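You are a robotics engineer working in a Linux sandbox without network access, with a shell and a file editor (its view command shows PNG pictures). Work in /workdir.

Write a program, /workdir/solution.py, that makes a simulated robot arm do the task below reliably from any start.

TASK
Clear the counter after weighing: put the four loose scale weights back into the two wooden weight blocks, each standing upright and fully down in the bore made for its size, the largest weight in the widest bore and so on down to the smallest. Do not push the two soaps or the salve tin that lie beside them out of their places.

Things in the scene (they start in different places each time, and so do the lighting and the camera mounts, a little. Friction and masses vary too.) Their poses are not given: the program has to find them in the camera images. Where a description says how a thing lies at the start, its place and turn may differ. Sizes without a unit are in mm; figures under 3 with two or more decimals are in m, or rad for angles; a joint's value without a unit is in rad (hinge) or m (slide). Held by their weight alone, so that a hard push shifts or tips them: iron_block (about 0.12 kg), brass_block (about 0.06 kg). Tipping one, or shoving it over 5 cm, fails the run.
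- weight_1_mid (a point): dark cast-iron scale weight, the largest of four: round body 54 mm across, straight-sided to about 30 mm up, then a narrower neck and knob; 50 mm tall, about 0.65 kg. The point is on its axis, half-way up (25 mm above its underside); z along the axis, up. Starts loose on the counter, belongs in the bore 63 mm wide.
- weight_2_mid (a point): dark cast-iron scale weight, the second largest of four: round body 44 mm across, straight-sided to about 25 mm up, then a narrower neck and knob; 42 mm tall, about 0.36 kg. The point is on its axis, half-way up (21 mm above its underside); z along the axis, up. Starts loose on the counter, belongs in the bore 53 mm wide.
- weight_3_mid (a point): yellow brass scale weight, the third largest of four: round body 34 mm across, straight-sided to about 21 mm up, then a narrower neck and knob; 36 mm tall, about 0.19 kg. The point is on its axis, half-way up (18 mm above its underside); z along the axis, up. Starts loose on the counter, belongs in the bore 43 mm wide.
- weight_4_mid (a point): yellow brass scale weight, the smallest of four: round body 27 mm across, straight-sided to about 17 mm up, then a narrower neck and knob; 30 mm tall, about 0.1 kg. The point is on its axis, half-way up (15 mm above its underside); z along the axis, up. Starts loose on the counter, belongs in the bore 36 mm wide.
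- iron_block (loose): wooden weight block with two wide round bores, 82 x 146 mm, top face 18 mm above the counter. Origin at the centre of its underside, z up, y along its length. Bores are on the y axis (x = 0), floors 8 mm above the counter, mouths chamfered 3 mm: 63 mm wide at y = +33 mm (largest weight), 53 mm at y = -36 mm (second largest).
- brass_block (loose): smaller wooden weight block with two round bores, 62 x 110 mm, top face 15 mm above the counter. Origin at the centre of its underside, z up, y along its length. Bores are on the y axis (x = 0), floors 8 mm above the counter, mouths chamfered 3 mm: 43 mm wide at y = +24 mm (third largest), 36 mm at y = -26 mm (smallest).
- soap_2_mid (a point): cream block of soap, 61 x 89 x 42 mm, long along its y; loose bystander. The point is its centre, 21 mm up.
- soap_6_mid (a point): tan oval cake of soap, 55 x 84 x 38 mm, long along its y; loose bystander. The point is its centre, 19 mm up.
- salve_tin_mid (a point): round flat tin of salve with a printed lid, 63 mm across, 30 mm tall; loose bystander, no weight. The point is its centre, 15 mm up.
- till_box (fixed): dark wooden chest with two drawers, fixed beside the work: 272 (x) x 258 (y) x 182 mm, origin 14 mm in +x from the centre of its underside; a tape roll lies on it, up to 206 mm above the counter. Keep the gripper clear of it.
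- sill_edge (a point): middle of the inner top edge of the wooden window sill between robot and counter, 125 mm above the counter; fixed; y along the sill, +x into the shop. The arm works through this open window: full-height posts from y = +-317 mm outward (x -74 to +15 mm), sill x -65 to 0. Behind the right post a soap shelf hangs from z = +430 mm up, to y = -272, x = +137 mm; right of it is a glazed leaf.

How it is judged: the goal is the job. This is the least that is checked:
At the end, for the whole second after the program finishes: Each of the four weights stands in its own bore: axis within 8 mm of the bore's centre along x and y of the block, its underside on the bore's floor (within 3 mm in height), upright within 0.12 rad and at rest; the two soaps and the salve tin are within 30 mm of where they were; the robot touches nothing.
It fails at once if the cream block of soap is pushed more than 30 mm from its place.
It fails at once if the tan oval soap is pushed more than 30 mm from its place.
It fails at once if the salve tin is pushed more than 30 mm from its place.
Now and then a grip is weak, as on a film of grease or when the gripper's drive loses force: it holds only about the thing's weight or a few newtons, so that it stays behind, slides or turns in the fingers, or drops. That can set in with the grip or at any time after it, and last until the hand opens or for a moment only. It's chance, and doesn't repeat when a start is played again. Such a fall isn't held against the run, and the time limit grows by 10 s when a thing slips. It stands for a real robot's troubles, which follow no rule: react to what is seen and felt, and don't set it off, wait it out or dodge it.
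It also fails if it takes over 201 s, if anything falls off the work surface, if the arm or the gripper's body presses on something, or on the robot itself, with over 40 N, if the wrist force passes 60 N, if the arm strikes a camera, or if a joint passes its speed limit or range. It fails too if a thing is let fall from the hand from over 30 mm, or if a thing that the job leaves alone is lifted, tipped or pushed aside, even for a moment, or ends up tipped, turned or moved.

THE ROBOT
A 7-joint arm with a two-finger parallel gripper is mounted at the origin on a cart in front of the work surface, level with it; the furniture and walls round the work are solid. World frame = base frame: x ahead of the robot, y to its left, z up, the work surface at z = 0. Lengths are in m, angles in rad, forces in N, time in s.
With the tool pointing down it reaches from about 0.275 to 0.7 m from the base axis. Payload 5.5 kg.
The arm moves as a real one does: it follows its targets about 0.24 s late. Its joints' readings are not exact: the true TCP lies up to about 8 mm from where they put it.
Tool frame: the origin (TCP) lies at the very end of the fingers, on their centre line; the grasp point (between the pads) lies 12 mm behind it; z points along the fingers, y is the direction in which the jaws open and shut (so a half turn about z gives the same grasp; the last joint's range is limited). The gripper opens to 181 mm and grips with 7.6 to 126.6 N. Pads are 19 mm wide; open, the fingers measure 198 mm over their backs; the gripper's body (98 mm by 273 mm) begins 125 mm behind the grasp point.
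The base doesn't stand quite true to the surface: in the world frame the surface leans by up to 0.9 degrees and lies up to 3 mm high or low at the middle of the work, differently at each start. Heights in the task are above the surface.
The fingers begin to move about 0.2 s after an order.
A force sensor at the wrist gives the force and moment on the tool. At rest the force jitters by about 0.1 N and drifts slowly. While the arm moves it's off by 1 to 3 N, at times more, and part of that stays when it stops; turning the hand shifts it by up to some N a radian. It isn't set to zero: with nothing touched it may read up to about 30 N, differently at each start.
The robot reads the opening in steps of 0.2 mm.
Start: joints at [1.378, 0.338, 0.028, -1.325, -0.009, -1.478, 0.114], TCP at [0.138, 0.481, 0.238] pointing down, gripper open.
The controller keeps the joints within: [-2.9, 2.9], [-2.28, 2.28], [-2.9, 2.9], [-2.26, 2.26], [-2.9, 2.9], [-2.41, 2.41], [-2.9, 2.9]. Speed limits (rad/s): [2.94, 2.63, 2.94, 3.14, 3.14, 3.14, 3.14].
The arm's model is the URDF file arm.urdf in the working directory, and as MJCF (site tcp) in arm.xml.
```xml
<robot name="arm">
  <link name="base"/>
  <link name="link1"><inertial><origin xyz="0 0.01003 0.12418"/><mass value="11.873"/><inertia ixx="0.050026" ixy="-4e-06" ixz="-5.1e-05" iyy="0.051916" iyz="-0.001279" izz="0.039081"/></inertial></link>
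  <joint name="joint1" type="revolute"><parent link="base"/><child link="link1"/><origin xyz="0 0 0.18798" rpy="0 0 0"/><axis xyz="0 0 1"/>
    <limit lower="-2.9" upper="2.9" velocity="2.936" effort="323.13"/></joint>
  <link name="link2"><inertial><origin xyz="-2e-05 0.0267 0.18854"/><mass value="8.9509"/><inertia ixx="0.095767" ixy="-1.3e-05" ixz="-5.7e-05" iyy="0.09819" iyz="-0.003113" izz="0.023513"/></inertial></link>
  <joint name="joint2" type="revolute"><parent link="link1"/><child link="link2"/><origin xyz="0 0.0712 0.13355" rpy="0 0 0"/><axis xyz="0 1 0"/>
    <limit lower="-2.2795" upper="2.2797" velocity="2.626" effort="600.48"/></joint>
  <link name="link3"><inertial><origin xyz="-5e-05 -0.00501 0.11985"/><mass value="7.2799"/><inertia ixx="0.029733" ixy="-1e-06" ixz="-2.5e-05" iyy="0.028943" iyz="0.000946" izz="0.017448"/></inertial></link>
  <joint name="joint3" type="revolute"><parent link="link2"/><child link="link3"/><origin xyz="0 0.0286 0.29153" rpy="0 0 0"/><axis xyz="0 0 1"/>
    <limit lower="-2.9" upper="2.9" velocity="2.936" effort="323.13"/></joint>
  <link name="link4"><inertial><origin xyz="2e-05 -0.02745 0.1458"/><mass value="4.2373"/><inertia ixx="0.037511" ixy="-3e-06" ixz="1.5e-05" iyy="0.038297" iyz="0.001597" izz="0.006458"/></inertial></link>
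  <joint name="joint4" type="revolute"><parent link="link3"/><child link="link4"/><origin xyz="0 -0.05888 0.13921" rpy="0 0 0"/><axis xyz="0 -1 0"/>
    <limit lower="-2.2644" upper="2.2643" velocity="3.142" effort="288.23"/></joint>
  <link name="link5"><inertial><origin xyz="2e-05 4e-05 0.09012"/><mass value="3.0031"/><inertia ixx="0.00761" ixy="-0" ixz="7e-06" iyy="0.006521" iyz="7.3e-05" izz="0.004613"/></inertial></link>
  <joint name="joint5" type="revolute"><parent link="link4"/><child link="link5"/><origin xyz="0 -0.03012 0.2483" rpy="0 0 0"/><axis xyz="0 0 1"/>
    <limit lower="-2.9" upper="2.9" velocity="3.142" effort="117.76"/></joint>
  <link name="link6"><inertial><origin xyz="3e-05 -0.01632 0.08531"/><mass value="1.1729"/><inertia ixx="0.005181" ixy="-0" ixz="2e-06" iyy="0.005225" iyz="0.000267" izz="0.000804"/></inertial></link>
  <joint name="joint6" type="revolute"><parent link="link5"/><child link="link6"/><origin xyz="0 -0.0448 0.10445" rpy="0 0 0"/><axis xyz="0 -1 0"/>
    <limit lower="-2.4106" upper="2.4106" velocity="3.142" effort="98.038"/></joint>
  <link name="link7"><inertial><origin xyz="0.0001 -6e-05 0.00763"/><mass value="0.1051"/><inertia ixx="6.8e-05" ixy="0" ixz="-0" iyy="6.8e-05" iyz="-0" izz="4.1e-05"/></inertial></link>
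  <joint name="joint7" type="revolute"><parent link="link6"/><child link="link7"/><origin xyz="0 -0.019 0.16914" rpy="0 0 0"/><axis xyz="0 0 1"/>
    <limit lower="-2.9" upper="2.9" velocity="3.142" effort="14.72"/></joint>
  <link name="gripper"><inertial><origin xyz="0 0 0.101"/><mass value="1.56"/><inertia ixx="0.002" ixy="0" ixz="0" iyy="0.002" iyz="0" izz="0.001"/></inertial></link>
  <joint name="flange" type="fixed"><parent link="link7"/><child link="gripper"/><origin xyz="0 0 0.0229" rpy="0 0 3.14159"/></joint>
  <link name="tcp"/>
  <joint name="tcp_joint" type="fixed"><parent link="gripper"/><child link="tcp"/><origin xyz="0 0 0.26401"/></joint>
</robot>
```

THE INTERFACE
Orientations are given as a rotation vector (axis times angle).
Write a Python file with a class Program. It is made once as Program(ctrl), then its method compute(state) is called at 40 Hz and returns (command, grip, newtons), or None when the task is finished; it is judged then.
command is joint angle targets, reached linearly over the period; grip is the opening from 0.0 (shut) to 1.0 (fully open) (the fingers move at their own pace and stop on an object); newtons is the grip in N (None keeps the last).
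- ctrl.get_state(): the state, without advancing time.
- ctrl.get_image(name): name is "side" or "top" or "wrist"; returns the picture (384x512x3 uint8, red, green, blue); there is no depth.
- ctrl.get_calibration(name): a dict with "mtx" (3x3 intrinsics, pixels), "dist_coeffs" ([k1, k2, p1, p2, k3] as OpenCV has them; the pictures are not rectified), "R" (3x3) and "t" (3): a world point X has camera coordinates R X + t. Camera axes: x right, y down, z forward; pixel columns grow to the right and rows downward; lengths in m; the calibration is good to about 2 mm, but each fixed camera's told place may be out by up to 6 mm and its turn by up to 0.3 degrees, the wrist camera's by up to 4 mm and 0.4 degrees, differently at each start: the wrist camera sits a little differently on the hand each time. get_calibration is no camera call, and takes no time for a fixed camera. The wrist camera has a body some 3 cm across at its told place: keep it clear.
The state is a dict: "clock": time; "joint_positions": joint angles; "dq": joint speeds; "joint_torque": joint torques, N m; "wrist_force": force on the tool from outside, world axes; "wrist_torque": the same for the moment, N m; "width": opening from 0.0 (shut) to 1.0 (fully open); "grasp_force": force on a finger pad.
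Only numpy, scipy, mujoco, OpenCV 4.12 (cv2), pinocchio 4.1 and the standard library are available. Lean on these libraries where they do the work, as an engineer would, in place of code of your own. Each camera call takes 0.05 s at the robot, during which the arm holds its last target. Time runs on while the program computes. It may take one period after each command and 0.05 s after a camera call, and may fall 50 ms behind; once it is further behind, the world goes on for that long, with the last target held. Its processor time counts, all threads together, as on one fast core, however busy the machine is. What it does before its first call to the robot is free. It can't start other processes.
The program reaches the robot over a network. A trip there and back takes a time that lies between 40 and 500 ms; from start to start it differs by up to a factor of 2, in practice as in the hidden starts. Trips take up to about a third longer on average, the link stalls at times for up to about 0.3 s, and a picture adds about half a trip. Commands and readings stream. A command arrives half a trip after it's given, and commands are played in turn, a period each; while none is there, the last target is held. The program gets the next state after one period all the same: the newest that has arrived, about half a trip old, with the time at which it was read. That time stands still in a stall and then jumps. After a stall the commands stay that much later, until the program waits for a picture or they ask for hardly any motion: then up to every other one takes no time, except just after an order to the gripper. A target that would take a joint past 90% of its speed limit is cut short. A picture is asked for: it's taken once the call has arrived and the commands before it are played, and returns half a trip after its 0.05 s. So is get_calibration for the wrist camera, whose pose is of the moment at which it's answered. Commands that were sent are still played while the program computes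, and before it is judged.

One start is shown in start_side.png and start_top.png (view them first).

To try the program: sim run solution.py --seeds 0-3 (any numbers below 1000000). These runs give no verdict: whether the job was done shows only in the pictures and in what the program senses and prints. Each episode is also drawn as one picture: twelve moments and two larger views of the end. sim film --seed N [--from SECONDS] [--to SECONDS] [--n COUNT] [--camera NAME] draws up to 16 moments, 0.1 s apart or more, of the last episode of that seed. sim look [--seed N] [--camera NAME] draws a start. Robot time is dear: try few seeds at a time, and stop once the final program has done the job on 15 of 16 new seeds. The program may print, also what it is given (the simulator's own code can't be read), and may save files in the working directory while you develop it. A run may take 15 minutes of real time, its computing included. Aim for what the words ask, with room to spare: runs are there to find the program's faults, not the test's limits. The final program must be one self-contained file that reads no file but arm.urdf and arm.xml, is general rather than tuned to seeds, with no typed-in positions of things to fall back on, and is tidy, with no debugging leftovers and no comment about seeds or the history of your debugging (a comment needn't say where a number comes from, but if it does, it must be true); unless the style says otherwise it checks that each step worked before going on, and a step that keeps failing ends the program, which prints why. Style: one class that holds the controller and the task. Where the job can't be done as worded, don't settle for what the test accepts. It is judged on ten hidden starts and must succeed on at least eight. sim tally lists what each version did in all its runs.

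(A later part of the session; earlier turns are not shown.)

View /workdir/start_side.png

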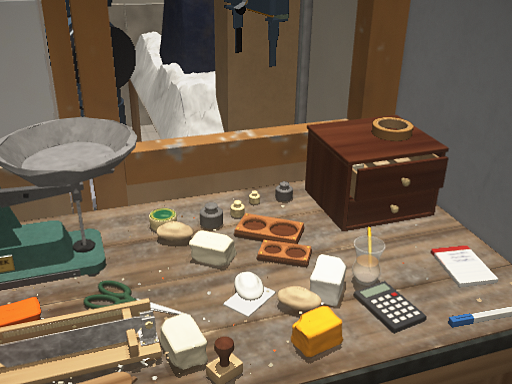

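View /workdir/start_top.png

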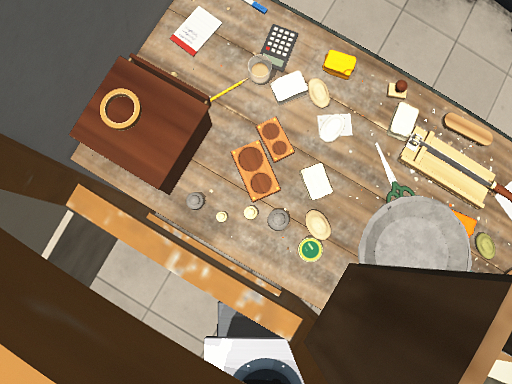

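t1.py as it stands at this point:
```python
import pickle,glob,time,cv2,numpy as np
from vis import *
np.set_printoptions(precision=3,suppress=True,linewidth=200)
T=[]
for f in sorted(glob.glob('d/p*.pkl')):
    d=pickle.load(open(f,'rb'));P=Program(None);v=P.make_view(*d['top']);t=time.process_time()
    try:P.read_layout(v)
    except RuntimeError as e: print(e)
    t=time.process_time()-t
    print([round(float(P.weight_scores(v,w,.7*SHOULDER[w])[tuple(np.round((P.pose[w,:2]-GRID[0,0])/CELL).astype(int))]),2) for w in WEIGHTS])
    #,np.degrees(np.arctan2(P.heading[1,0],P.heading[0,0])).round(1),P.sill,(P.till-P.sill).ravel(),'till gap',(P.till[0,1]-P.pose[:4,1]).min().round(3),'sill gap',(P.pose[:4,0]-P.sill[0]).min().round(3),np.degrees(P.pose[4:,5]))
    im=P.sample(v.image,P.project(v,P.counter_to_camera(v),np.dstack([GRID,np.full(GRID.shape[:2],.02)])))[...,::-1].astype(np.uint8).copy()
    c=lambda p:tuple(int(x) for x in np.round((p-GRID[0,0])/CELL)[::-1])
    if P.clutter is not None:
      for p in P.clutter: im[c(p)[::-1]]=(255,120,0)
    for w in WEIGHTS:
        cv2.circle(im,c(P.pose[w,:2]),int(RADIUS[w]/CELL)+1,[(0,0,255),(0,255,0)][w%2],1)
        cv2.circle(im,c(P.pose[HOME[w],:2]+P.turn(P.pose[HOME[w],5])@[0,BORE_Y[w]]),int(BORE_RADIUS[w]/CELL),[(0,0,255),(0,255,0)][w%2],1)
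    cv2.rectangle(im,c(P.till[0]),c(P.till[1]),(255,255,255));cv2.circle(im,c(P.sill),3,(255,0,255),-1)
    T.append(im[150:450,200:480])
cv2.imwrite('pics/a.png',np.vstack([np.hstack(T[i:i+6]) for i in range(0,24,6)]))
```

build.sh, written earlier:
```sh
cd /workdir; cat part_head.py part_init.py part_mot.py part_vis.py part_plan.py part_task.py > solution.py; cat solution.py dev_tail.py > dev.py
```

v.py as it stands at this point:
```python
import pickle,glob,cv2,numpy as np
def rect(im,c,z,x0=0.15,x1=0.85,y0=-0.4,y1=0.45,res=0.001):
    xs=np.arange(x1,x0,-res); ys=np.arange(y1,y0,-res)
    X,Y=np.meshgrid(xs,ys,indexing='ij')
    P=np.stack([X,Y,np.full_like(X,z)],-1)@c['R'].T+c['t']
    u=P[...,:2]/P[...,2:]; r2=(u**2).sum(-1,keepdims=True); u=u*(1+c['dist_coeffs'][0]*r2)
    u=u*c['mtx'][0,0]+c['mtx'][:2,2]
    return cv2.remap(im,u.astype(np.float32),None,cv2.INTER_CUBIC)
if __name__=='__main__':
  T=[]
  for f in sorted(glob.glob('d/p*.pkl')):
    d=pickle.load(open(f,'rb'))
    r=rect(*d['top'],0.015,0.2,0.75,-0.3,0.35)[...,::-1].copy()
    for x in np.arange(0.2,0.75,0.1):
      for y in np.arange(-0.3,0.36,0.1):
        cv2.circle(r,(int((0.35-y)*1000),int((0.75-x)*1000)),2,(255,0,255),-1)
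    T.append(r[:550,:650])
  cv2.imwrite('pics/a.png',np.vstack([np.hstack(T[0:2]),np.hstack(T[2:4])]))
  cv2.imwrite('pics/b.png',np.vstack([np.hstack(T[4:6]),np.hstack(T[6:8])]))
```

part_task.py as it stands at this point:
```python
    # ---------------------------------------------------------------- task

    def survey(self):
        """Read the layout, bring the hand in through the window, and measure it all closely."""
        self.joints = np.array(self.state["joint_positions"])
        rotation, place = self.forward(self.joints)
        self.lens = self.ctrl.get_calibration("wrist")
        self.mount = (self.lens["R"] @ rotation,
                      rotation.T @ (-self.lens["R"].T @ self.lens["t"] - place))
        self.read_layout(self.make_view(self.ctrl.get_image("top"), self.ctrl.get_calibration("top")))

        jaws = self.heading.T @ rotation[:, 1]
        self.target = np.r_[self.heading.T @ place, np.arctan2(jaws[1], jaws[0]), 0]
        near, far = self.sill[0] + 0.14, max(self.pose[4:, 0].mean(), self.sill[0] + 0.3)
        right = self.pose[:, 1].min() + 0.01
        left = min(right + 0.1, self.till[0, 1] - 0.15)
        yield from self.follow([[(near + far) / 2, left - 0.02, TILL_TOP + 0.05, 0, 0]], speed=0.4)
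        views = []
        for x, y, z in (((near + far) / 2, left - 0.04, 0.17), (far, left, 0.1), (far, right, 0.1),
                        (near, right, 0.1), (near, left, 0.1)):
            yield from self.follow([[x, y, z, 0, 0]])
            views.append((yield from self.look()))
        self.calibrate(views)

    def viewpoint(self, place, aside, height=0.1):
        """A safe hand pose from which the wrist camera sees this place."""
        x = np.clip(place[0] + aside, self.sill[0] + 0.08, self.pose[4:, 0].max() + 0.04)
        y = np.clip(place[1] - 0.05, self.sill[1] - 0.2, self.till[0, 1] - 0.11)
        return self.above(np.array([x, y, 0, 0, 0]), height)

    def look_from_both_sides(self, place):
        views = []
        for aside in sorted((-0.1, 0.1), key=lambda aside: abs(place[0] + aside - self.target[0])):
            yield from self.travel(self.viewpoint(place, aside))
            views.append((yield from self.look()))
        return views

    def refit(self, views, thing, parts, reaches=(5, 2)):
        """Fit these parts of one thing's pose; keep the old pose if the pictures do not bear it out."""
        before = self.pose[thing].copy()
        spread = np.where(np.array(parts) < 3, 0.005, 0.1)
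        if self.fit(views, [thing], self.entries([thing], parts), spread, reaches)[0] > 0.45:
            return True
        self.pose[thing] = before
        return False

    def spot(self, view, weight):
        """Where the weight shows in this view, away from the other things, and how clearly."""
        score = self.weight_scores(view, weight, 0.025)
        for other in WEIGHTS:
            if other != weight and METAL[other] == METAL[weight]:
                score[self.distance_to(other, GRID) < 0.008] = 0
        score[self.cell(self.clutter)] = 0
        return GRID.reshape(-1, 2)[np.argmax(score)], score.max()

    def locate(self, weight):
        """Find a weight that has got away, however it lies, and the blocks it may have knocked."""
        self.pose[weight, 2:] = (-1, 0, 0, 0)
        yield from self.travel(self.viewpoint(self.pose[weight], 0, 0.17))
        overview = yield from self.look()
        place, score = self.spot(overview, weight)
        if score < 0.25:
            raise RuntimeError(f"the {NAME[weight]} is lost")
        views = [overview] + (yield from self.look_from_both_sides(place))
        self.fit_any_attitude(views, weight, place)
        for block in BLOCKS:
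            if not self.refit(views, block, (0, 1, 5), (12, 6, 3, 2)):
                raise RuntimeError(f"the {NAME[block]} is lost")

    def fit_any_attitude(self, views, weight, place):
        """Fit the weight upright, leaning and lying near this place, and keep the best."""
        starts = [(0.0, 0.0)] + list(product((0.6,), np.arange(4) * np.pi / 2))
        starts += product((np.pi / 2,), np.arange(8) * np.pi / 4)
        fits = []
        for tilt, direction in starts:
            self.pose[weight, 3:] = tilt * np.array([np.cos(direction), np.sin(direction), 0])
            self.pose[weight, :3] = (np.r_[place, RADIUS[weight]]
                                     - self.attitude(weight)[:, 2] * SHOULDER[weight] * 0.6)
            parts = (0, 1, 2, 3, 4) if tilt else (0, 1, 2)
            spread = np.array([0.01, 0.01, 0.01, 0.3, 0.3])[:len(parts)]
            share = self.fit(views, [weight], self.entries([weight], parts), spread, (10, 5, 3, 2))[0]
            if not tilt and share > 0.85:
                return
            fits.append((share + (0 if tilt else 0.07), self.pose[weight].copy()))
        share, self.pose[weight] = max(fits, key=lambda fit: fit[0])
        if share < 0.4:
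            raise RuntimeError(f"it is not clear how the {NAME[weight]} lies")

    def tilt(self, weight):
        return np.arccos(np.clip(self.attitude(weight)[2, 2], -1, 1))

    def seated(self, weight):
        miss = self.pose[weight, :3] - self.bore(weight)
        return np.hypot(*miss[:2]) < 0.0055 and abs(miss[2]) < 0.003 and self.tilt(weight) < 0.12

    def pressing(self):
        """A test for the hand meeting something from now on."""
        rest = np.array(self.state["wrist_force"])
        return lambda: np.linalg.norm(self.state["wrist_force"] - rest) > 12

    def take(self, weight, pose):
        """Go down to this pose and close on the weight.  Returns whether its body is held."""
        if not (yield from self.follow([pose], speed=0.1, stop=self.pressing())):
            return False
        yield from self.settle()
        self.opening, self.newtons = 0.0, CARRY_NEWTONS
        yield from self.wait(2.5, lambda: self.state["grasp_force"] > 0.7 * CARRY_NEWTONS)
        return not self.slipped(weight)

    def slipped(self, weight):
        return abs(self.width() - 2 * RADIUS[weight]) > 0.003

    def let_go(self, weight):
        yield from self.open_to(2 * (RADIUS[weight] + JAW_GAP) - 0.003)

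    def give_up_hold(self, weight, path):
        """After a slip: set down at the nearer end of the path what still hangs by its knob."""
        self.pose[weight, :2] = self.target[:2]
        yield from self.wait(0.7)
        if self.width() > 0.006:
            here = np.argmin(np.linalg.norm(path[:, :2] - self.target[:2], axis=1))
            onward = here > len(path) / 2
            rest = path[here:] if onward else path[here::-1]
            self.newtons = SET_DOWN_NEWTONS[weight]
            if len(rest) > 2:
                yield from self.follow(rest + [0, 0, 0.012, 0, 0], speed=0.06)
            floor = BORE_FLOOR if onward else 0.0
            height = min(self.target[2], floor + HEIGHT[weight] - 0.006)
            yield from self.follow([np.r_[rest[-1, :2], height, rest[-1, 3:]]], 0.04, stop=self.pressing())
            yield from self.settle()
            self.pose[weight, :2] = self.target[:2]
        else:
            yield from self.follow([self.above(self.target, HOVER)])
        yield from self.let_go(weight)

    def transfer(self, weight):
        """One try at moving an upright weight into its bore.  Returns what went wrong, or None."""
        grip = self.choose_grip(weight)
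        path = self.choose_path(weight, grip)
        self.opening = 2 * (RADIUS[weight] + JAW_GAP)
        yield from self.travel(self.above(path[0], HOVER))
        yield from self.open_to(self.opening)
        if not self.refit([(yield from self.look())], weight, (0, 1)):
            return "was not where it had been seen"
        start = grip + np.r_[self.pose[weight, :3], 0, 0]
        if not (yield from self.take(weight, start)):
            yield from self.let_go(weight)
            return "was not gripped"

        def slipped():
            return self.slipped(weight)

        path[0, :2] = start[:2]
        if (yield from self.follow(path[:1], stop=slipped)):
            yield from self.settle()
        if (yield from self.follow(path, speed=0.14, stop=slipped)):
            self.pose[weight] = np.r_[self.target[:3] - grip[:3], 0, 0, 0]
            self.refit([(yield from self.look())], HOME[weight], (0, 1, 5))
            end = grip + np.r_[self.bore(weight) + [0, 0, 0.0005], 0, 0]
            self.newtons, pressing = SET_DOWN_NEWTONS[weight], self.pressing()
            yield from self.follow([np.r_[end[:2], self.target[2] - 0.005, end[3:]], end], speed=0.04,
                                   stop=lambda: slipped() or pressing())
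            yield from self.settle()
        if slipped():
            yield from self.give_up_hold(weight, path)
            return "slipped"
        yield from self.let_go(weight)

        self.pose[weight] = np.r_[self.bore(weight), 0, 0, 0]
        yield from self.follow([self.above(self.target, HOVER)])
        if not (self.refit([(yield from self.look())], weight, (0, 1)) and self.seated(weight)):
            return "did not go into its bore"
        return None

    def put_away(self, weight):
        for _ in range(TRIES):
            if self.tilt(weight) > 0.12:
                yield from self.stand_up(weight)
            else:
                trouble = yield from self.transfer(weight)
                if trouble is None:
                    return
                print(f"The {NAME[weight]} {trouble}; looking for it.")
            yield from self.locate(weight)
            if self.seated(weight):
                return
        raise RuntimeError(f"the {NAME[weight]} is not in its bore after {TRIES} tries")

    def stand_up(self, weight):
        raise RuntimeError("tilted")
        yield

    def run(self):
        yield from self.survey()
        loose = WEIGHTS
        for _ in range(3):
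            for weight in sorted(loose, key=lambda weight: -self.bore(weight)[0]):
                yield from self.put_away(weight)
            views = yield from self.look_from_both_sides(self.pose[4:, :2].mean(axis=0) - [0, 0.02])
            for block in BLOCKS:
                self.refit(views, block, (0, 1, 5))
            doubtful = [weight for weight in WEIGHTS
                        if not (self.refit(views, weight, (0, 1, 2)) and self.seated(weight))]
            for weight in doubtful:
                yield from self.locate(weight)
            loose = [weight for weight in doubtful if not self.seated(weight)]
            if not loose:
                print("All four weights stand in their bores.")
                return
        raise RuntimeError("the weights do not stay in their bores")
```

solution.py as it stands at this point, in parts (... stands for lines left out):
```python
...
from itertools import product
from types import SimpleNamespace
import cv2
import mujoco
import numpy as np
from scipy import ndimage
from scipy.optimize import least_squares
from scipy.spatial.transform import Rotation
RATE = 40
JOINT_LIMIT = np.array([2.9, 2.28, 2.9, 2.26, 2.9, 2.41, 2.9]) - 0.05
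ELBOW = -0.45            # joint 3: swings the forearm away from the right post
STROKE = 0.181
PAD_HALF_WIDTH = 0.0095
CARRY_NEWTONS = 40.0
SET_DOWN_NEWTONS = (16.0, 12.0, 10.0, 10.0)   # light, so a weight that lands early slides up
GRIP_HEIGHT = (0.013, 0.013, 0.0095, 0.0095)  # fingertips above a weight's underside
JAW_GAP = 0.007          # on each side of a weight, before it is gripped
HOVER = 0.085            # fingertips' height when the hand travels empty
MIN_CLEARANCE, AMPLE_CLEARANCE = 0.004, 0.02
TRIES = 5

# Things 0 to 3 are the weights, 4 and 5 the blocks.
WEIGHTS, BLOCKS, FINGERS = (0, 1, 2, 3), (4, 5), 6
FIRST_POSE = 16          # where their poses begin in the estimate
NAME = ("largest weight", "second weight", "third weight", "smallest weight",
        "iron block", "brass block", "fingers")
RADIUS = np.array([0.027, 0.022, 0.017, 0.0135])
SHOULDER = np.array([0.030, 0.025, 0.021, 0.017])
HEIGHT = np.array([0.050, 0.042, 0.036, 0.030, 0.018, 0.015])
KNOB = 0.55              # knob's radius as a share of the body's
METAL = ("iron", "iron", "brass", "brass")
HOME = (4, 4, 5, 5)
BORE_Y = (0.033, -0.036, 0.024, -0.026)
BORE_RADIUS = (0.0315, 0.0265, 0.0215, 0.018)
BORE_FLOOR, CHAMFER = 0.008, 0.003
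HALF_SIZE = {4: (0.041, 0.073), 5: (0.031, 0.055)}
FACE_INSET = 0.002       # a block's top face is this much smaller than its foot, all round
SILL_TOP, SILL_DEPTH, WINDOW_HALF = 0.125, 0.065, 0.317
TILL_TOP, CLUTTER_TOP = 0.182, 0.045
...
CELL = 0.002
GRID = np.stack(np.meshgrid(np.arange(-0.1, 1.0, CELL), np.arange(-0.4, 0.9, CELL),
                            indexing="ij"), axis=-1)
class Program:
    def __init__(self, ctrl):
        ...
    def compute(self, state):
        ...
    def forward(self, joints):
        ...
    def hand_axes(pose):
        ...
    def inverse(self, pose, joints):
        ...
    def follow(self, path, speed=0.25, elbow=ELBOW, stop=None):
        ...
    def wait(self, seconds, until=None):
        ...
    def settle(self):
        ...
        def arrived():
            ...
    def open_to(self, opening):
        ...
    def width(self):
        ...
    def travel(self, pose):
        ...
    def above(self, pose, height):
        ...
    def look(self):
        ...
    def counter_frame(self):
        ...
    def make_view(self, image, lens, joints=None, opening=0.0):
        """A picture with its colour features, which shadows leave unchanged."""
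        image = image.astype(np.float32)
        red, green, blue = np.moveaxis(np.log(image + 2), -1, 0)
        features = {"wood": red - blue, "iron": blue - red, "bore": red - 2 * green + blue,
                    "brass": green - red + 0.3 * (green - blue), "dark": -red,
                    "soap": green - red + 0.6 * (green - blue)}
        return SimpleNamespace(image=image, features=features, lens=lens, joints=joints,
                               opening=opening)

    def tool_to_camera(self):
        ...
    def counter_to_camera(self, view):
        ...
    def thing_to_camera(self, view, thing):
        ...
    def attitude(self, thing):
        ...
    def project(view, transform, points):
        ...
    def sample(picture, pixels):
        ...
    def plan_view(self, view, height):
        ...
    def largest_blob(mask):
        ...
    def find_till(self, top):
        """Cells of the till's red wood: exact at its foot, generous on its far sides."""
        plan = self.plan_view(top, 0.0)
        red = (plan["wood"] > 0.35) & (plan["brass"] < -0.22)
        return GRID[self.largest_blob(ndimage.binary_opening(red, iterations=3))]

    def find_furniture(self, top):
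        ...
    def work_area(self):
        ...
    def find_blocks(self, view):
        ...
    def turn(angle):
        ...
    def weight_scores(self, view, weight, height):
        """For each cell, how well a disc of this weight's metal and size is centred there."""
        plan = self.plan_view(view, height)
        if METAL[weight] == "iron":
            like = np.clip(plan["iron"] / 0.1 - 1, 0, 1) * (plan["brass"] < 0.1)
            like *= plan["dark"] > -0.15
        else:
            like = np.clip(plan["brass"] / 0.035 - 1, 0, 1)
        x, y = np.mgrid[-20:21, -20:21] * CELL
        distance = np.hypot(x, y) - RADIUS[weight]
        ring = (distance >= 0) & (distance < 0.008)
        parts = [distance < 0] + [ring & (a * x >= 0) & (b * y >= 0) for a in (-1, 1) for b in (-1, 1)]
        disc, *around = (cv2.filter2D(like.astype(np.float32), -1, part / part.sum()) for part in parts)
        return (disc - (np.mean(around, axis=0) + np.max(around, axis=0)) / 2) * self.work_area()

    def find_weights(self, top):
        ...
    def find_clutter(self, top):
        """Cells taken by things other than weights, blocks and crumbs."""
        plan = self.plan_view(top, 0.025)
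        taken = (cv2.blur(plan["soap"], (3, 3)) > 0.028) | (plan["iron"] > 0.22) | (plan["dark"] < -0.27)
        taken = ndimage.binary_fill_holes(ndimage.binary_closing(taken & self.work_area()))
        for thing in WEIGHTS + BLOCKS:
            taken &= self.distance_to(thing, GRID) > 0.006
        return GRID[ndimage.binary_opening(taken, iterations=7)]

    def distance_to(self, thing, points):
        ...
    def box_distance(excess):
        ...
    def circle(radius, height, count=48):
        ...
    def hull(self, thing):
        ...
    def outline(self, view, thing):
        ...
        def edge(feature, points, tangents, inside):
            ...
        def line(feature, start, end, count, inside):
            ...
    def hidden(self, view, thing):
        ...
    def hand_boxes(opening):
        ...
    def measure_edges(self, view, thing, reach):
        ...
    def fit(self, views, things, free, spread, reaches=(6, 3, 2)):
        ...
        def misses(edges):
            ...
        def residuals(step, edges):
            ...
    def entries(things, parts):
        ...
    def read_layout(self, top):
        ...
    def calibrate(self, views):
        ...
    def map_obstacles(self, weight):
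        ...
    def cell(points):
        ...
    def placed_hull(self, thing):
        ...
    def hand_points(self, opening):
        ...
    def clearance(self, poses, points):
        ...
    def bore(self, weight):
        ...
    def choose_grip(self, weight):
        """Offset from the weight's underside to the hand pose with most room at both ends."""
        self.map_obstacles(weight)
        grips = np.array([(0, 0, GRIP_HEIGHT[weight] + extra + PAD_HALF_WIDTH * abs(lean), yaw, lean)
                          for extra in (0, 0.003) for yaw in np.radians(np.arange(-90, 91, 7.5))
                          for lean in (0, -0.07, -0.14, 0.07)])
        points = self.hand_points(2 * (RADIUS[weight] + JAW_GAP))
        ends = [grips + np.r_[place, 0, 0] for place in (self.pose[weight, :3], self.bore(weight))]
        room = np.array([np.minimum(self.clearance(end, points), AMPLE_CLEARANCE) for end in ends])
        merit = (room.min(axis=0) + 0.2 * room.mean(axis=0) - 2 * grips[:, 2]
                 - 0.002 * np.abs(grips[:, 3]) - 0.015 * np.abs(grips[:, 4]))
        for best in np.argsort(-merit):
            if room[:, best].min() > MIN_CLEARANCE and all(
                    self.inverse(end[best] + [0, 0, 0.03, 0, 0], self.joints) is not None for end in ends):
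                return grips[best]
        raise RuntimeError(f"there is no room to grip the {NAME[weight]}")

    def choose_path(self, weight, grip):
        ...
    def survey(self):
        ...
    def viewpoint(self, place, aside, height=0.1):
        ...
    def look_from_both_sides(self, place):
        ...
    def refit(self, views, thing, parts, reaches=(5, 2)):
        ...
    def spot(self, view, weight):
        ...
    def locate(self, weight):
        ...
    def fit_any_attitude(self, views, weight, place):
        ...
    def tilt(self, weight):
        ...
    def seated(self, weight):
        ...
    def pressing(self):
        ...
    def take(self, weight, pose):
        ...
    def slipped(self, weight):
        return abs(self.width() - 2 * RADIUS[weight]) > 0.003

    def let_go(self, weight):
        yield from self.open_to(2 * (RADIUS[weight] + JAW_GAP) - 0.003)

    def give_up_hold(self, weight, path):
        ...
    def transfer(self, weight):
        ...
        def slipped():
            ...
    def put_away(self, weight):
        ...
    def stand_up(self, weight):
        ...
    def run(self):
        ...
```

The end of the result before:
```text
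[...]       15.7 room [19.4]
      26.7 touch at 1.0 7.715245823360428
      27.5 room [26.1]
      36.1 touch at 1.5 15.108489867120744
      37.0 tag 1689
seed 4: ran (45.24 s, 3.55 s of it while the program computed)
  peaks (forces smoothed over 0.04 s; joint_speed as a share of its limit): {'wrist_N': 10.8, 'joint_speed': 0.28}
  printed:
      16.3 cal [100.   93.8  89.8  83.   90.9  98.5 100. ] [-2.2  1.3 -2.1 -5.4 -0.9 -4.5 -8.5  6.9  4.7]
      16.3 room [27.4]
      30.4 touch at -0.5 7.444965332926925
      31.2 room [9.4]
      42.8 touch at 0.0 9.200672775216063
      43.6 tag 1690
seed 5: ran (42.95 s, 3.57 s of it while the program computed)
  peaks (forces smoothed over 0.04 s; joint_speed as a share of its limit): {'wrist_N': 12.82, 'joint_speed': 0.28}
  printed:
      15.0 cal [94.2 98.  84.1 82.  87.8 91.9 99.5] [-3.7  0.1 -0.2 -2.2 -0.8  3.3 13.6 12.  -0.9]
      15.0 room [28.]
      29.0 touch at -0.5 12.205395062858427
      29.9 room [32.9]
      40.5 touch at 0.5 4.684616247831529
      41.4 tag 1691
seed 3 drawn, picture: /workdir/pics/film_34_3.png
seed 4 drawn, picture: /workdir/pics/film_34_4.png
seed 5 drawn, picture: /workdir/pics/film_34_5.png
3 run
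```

```bash
cd /workdir; sed -i 's/\[0, 0, 0.0005\]/[0, 0, 0.0012]/' part_task.py; sh build.sh; cat > rv.py <<'E'
import pickle,cv2,numpy as np,sys
from solution import *
np.set_printoptions(precision=1,suppress=True,linewidth=200)
def load(tag):
    D=pickle.load(open(f'd/r{tag}.pkl','rb'));P=Program(None)
    for k,v in D['keep'].items():setattr(P,k,v)
    V=[P.make_view(v[0],P.lens,v[1],v[2]) for v in D['views']]
    return P,V,D
def crop(P,v,t,h=35,f=5):
    T=P.thing_to_camera(v,t);c=P.project(v,T,np.array([[0,0,.012]]))[0].round().astype(int)
    im=cv2.getRectSubPix(v.image[...,::-1].astype(np.uint8).copy(),(2*h+1,2*h+1),(float(c[0]),float(c[1])));im=cv2.resize(im,None,fx=f,fy=f,interpolation=cv2.INTER_CUBIC)
    pts,n,px,_=P.measure_edges(v,t,2)
    for _,p,_ in P.outline(v,t):
        for a in P.project(v,T,p):cv2.circle(im,tuple(int(x) for x in (a-c+h+.5)*f),1,(0,255,0),-1)
    for a in px:cv2.circle(im,tuple(int(x) for x in (a-c+h+.5)*f),1,(0,0,255),-1)
    return im
E
cat > t7.py <<'E'
from rv import *
P,V,D=load(1689);P.estimate[:]=D['views'][0][3];P.calibrate(V[:5])
def ft(v):
    w=P.make_view(v.image,v.lens,v.joints,v.opening);w.image=np.dstack([np.clip((v.features['brass']+.15)*1000,0,255)]*3);return w
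cv2.imwrite('pics/a.png',np.vstack([np.hstack([crop(P,g(v),t,25,6) for v in V[:5]]) for t in (2,3) for g in (lambda v:v,ft)]))
E
python t7.py; sim run dev.py --seeds 0,1,2
```

View /workdir/pics/a.png

```text
seed 0: ran (20.5 s, 3.29 s of it while the program computed)
  peaks (forces smoothed over 0.04 s; joint_speed as a share of its limit): {'wrist_N': 1.55, 'joint_speed': 0.28}
  printed:
    Stopped: the smallest weight did not fit the wrist pictures
      17.3 tag 1770
seed 1: ran (79.91 s, 4.38 s of it while the program computed)
  peaks (forces smoothed over 0.04 s; joint_speed as a share of its limit): {'wrist_N': 7.83, 'joint_speed': 0.28}
  printed:
      15.5 cal [ 99.   98.4  83.6  74.2  85.2  86.4 100. ] [-0.1  4.   1.4 -7.3 -1.2 -2.4 -2.5 10.8  2.6]
      15.5 plan 0 tip 13.0 yaw/lean [0. 0.] room [19.7 18. ] z 53 len 296
      19.5   refit 0 True 100 [-0.2 -0.3  0. ] [-255.3   35.8   -8. ]
      22.0   take True 52.9 40.0
      27.9   refit 4 True 97 [-0.3  0.   0. ] 
      32.1   refit 0 True 100 [0. 0. 0.] [0. 0. 0.]
      32.1 plan 1 tip 13.0 yaw/lean [0. 0.] room [16.4 18. ] z 45 len 281
      34.8   refit 1 True 100 [-0.1 -0.5  0. ] [-152.8  142.7   -8. ]
      37.1   take True 42.1 41.1
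      42.9   refit 4 True 95 [ 0.3 -0.2  0. ] 
      47.4   refit 1 True 100 [-0.4 -0.3  0. ] [-0.4 -0.3  0. ]
      47.4 plan 2 tip 9.5 yaw/lean [0. 0.] room [29.4 15. ] z 40 len 175
      49.8   refit 2 True 92 [-0.  -0.3  0. ] [ -41.5 -169.1   -8. ]
      52.2   take True 31.5 40.0
      57.1   refit 5 True 92 [-0.3 -0.4  0. ] 
      61.0   refit 2 True 100 [-0.2  0.5  0. ] [-0.2  0.5  0. ]
      61.0 plan 3 tip 9.5 yaw/lean [0. 0.] room [43. 15.] z 40 len 134
      63.6   refit 3 True 87 [ 0.3 -0.5  0. ] [-99.9 -89.8  -8. ]
      65.9   take True 25.5 40.1
      69.9   refit 5 True 100 [0.4 0.1 0. ] 
      73.7   refit 3 True 100 [ 0.7 -0.8  0. ] [ 0.7 -0.8  0. ]
      78.4   refit 4 True 94 [-0.2  0.1  0. ] 
      78.4   refit 5 True 97 [-0.2  0.2  0. ] 
      78.4   refit 0 True 95 [0.1 0.1 1.2] [-0.1  0.3  1.2]
      78.4   refit 1 True 100 [-0.2  0.3  1.1] [-0.3 -0.   1.1]
      78.4   refit 2 True 98 [0.4 0.4 1.4] [0.  0.5 1.4]
      78.4   refit 3 True 100 [0.3 0.5 1.8] [ 1.3 -0.5  1.8]
    All four weights stand in their bores.
      78.4 tag 1771
seed 2: ran (101.91 s, 4.47 s of it while the program computed)
  peaks (forces smoothed over 0.04 s; joint_speed as a share of its limit): {'wrist_N': 12.62, 'joint_speed': 0.32}
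  printed:
      16.6 cal [ 99.5 100.   84.   93.9  85.1  94.6 100. ] [ 1.6  1.4  0.4 -4.8  3.5  3.1 13.7  5.3  1.7]
      16.6 plan 2 tip 9.5 yaw/lean [15.  0.] room [10.5  9.5] z 40 len 211
      21.0   refit 2 True 92 [ 0.1 -0.6  0. ] [-199.3    7.3   -8. ]
      23.6   take True 32.2 40.1
      25.2   SLIP 2 0.4 [404.8 386.9  39.5 261.8   0. ] path [404.8 386.9  39.5] [604.1 379.6  39.5]
    The third weight slipped; looking for it.
      35.8   refit 4 True 88 [-0.1 -0.1  0. ] 
      35.8   refit 5 True 93 [-0.1 -0.2  0. ] 
      35.8   LOCATED 2 [404.  386.9   1.    0.    0.    0. ] tilt 0.0 bore [604.  379.3   8. ]
      35.8 plan 2 tip 9.5 yaw/lean [-15.   0.] room [10.3  9.5] z 40 len 213
      38.5   refit 2 True 97 [-0. -0.  0.] [-200.1    7.5   -7. ]
      41.0   take True 32.4 40.0
      46.3   refit 5 True 97 [-0.9  0.4  0. ] 
      50.8   refit 2 True 100 [-0.  -0.6  0. ] [-0.  -0.6  0. ]
      50.8 plan 3 tip 9.5 yaw/lean [-37.5   0. ] room [6.4 7.3] z 40 len 189
      53.8   refit 3 True 82 [-0.  -0.1  0. ] [-187.3  -25.8   -8. ]
      56.6   take True 25.5 40.0
      61.5   refit 5 True 98 [ 0.7 -0.   0. ] 
      66.2   refit 3 True 100 [-0.1 -0.3  0. ] [-0.1 -0.3  0. ]
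      66.2 plan 0 tip 13.0 yaw/lean [0. 0.] room [26. 18.] z 53 len 188
      69.5   refit 0 True 97 [-0.3 -0.1  0. ] [-175.4    3.9   -8. ]
      72.0   take True 52.9 40.0
      76.9   refit 4 True 100 [-0.1 -0.   0. ] 
      81.6   refit 0 True 97 [-0.3 -0.4  0. ] [-0.3 -0.4  0. ]
      81.6 plan 1 tip 13.0 yaw/lean [0. 0.] room [25. 18.] z 45 len 93
      84.5   refit 1 True 100 [ 0.2 -0.3  0. ] [-55.7 -74.8  -8. ]
      87.0   take True 42.1 40.0
      91.0   refit 4 True 97 [ 0.1 -0.   0. ] 
      95.4   refit 1 True 100 [ 0.5 -0.5  0. ] [ 0.5 -0.5  0. ]
     100.3   refit 4 True 100 [0.2 0.3 0. ] 
     100.3   refit 5 True 91 [-0.1  0.2  0. ] 
     100.3   refit 0 True 100 [0.4 0.1 0.9] [-0.2 -0.6  0.9]
     100.3   refit 1 True 97 [0.1 0.3 1. ] [ 0.4 -0.4  1. ]
     100.3   refit 2 True 98 [ 0.4 -0.1  2.2] [-0.3 -0.8  2.2]
     100.3   refit 3 True 100 [0.5 0.3 2.2] [ 0.5 -0.2  2.2]
    All four weights stand in their bores.
     100.3 tag 1769
seed 0 drawn, picture: /workdir/pics/film_37_0.png
seed 1 drawn, picture: /workdir/pics/film_37_1.png
seed 2 drawn, picture: /workdir/pics/film_37_2.png
3 run
```

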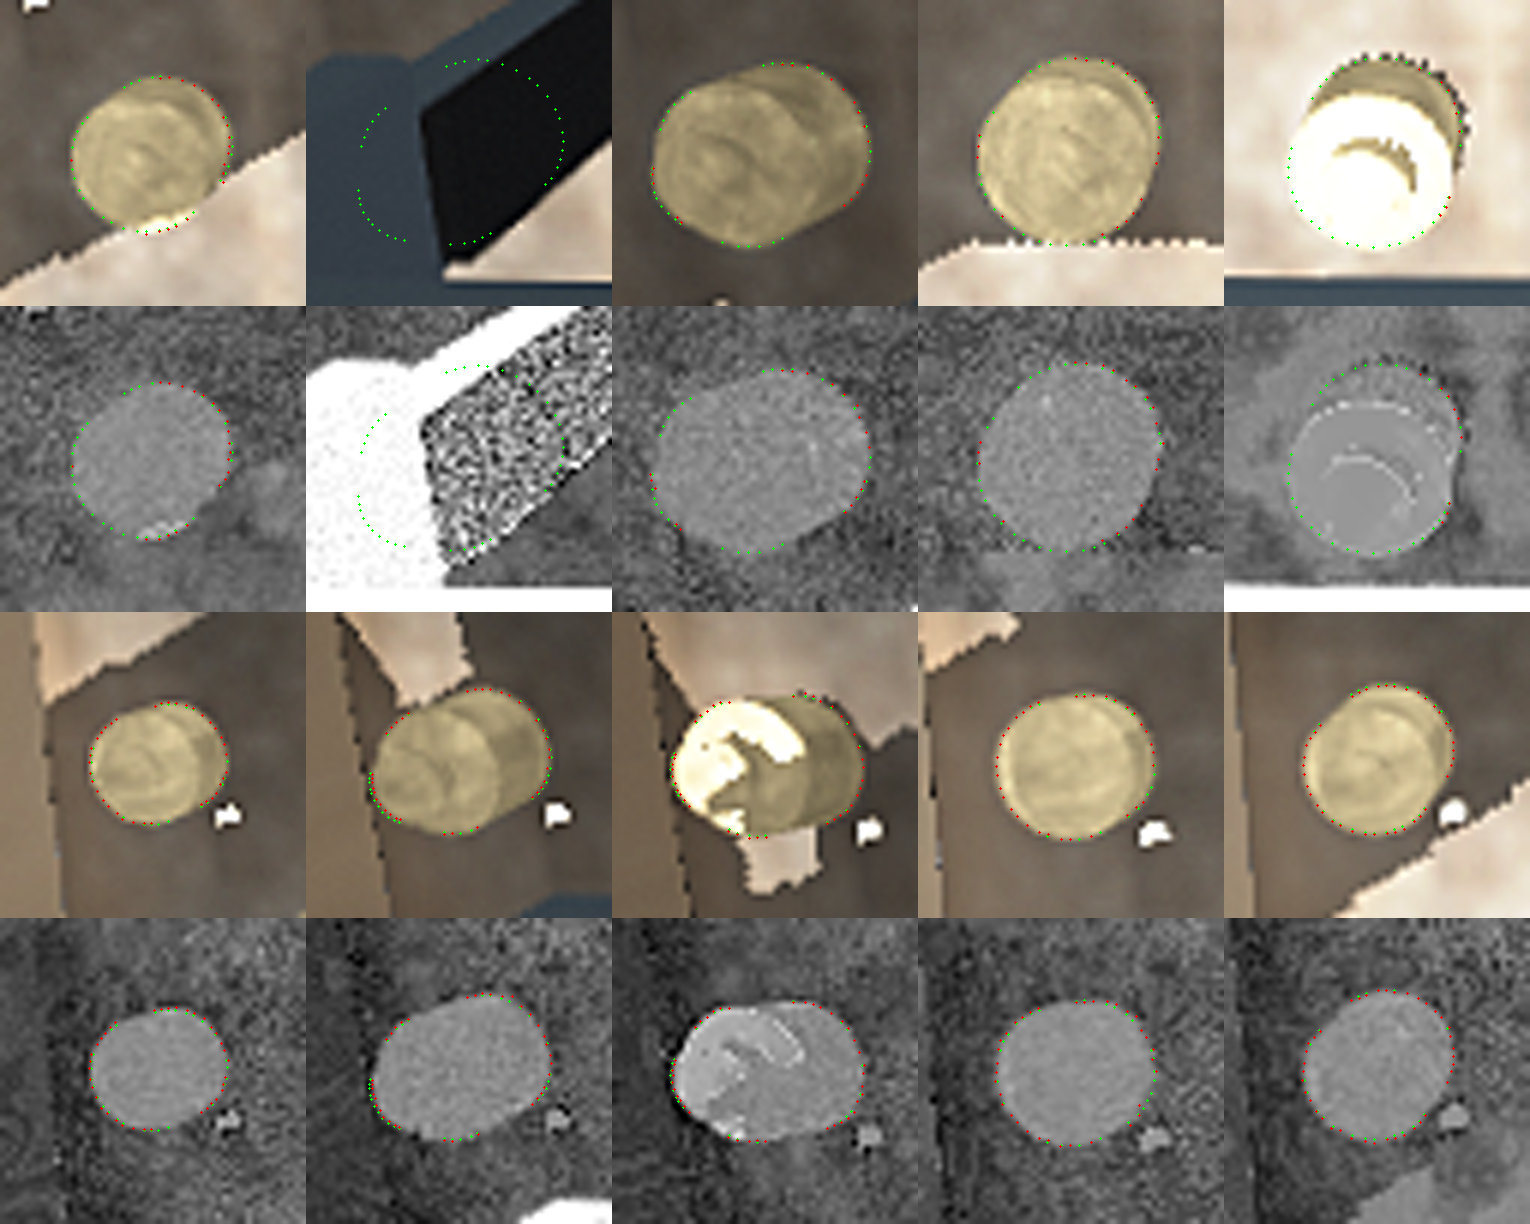

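View /workdir/pics/film_37_2.png

```bash
cd /workdir; cat > ed.py <<'E'
def sub(f,*pairs):
    s=open(f).read()
    for a,b in pairs:
        assert a in s,(f,a)
        s=s.replace(a,b)
    open(f,'w').write(s)
E
python - <<'E'
from ed import sub
s=open('part_vis.py').read()
i=s.index('        features = {"wood"');j=s.index('        return SimpleNamespace')
s=s[:i]+'''        yellow = green - red + 0.6 * (green - blue)
        glare = np.clip((image[..., 1] - 230) / 25, 0, 1)
        features = {"wood": red - blue, "iron": blue - red, "bore": red - 2 * green + blue,
                    "red": red - green - 0.3 * (green - blue), "dark": -red, "yellow": yellow,
                    "brass": np.clip(yellow + 0.14 * glare, -0.03, 0.14)}
'''+s[j:]
open('part_vis.py','w').write(s)
sub('part_vis.py',('plan["brass"] < -0.22','plan["red"] > 0.22'),('(plan["brass"] < 0.1)','(plan["red"] > -0.1)'),('plan["soap"]','plan["yellow"]'),
('np.clip(plan["brass"] / 0.035 - 1, 0, 1)','np.clip(plan["brass"] / 0.05 - 1, 0, 1) * (plan["red"] < 0)'))
sub('part_task.py',("2 * RADIUS[weight]) > 0.003","2 * RADIUS[weight] + 0.0015) > 0.004"))
sub('part_head.py',("JAW_GAP = 0.007 ","JAW_GAP = 0.0055"))
sub('part_task.py',("2 * (RADIUS[weight] + JAW_GAP) - 0.003","2 * (RADIUS[weight] + JAW_GAP)"))
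E
sh build.sh; cp solution.py vis.py; OMP_NUM_THREADS=1 python t1.py | python -c "
import sys;L=sys.stdin.read().splitlines();print(len(L));print(*L,sep=' ')"; cp pics/a.png pics/b.png
cat > t7.py <<'E'
from rv import *
import glob
for f in sorted(glob.glob('d/r*')):
  P,V,D=load(f[3:-4]);P.estimate[:]=D['views'][0][3]
  F=P.fit
  def fit(*a,**k):
    P.q=F(*a,**k);return P.q
  P.fit=fit
  try:P.calibrate(V[:5])
  except RuntimeError as e:print(e)
  z=[]
  for w in WEIGHTS:
    P.refit(V[:5],w,(0,1,2));z.append(P.pose[w,2]*1000)
  print(f,[round(F(V[:5],[t],[20],1e-6,(2,))[0],2) for t in range(7)],np.array(z))
  if '1770' in f:
    def ft(v):
      w=P.make_view(v.image,v.lens,v.joints,v.opening);w.image=np.dstack([np.clip((v.features['brass']+.05)*1200,0,255)]*3);return w
    cv2.imwrite('pics/a.png',np.vstack([np.hstack([crop(P,g(v),t,25,6) for v in V[:5]]) for t in (2,3) for g in (lambda v:v,ft)]))
E
python t7.py
```

View /workdir/pics/a.png

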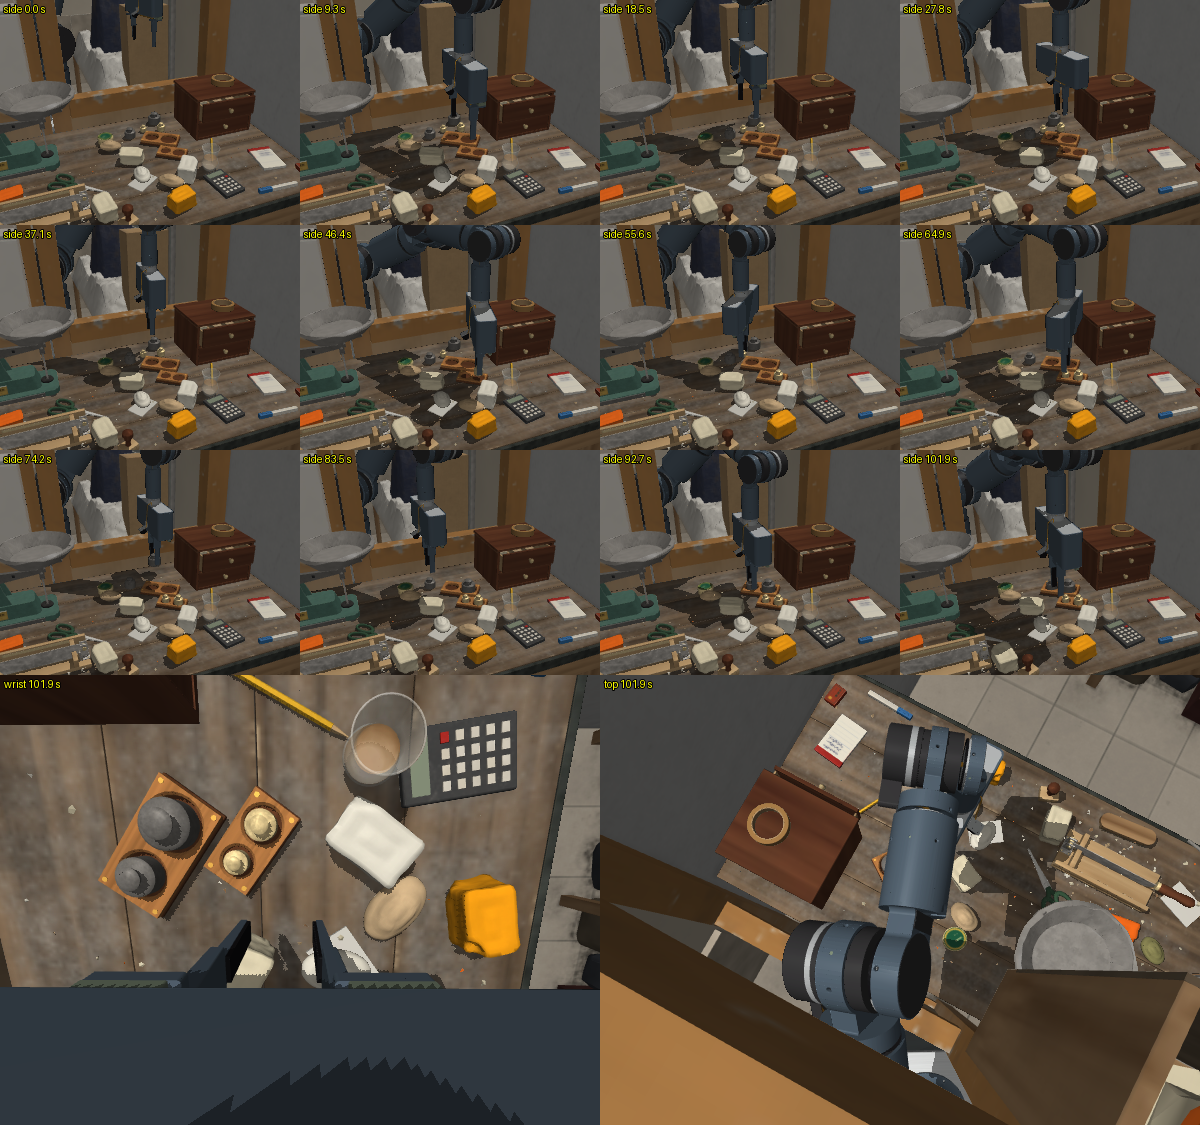

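```text
24
[0.87, 0.92, 0.91, 0.91] [0.85, 0.87, 0.79, 0.84] [0.91, 0.88, 0.87, 0.84] [0.86, 0.89, 0.87, 0.93] [0.93, 0.9, 0.9, 0.88] [0.85, 0.89, 0.84, 0.86] [0.92, 0.92, 0.85, 0.87] [0.9, 0.86, 0.84, 0.89] [0.89, 0.87, 0.89, 0.84] [0.91, 0.87, 0.9, 0.83] [0.9, 0.9, 0.88, 0.87] [0.91, 0.89, 0.93, 0.9] [0.9, 0.91, 0.9, 0.86] [0.89, 0.87, 0.94, 0.86] [0.86, 0.8, 0.84, 0.84] [0.9, 0.79, 0.81, 0.89] [0.89, 0.87, 0.82, 0.85] [0.92, 0.89, 0.85, 0.79] [0.91, 0.9, 0.85, 0.9] [0.88, 0.88, 0.87, 0.89] [0.76, 0.76, 0.86, 0.87] [0.89, 0.87, 0.86, 0.88] [0.92, 0.86, 0.91, 0.81] [0.83, 0.78, 0.84, 0.8]
d/r1689.pkl [np.float64(1.0), np.float64(1.0), np.float64(0.96), np.float64(1.0), np.float64(0.87), np.float64(0.9), np.float64(1.0)] [-0.4  0.6 -0.2 -0. ]
d/r1690.pkl [np.float64(1.0), np.float64(0.94), np.float64(0.99), np.float64(0.93), np.float64(0.91), np.float64(0.99), np.float64(1.0)] [ 0.2  0.2 -0.2 -0.1]
d/r1691.pkl [np.float64(0.94), np.float64(0.98), np.float64(0.88), np.float64(0.96), np.float64(0.88), np.float64(0.91), np.float64(1.0)] [ 0.5 -0.3 -0.1  0.2]
d/r1769.pkl [np.float64(1.0), np.float64(1.0), np.float64(0.88), np.float64(0.98), np.float64(0.85), np.float64(0.95), np.float64(1.0)] [-0.7 -0.   0.8  0.6]
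d/r1770.pkl [np.float64(0.98), np.float64(0.98), np.float64(0.98), np.float64(0.99), np.float64(0.85), np.float64(0.96), np.float64(1.0)] [-0.   0.1  0.1  0.1]
d/r1771.pkl [np.float64(0.99), np.float64(0.98), np.float64(0.97), np.float64(0.98), np.float64(0.86), np.float64(0.88), np.float64(1.0)] [-0.2  0.3  0.6  0.1]
```

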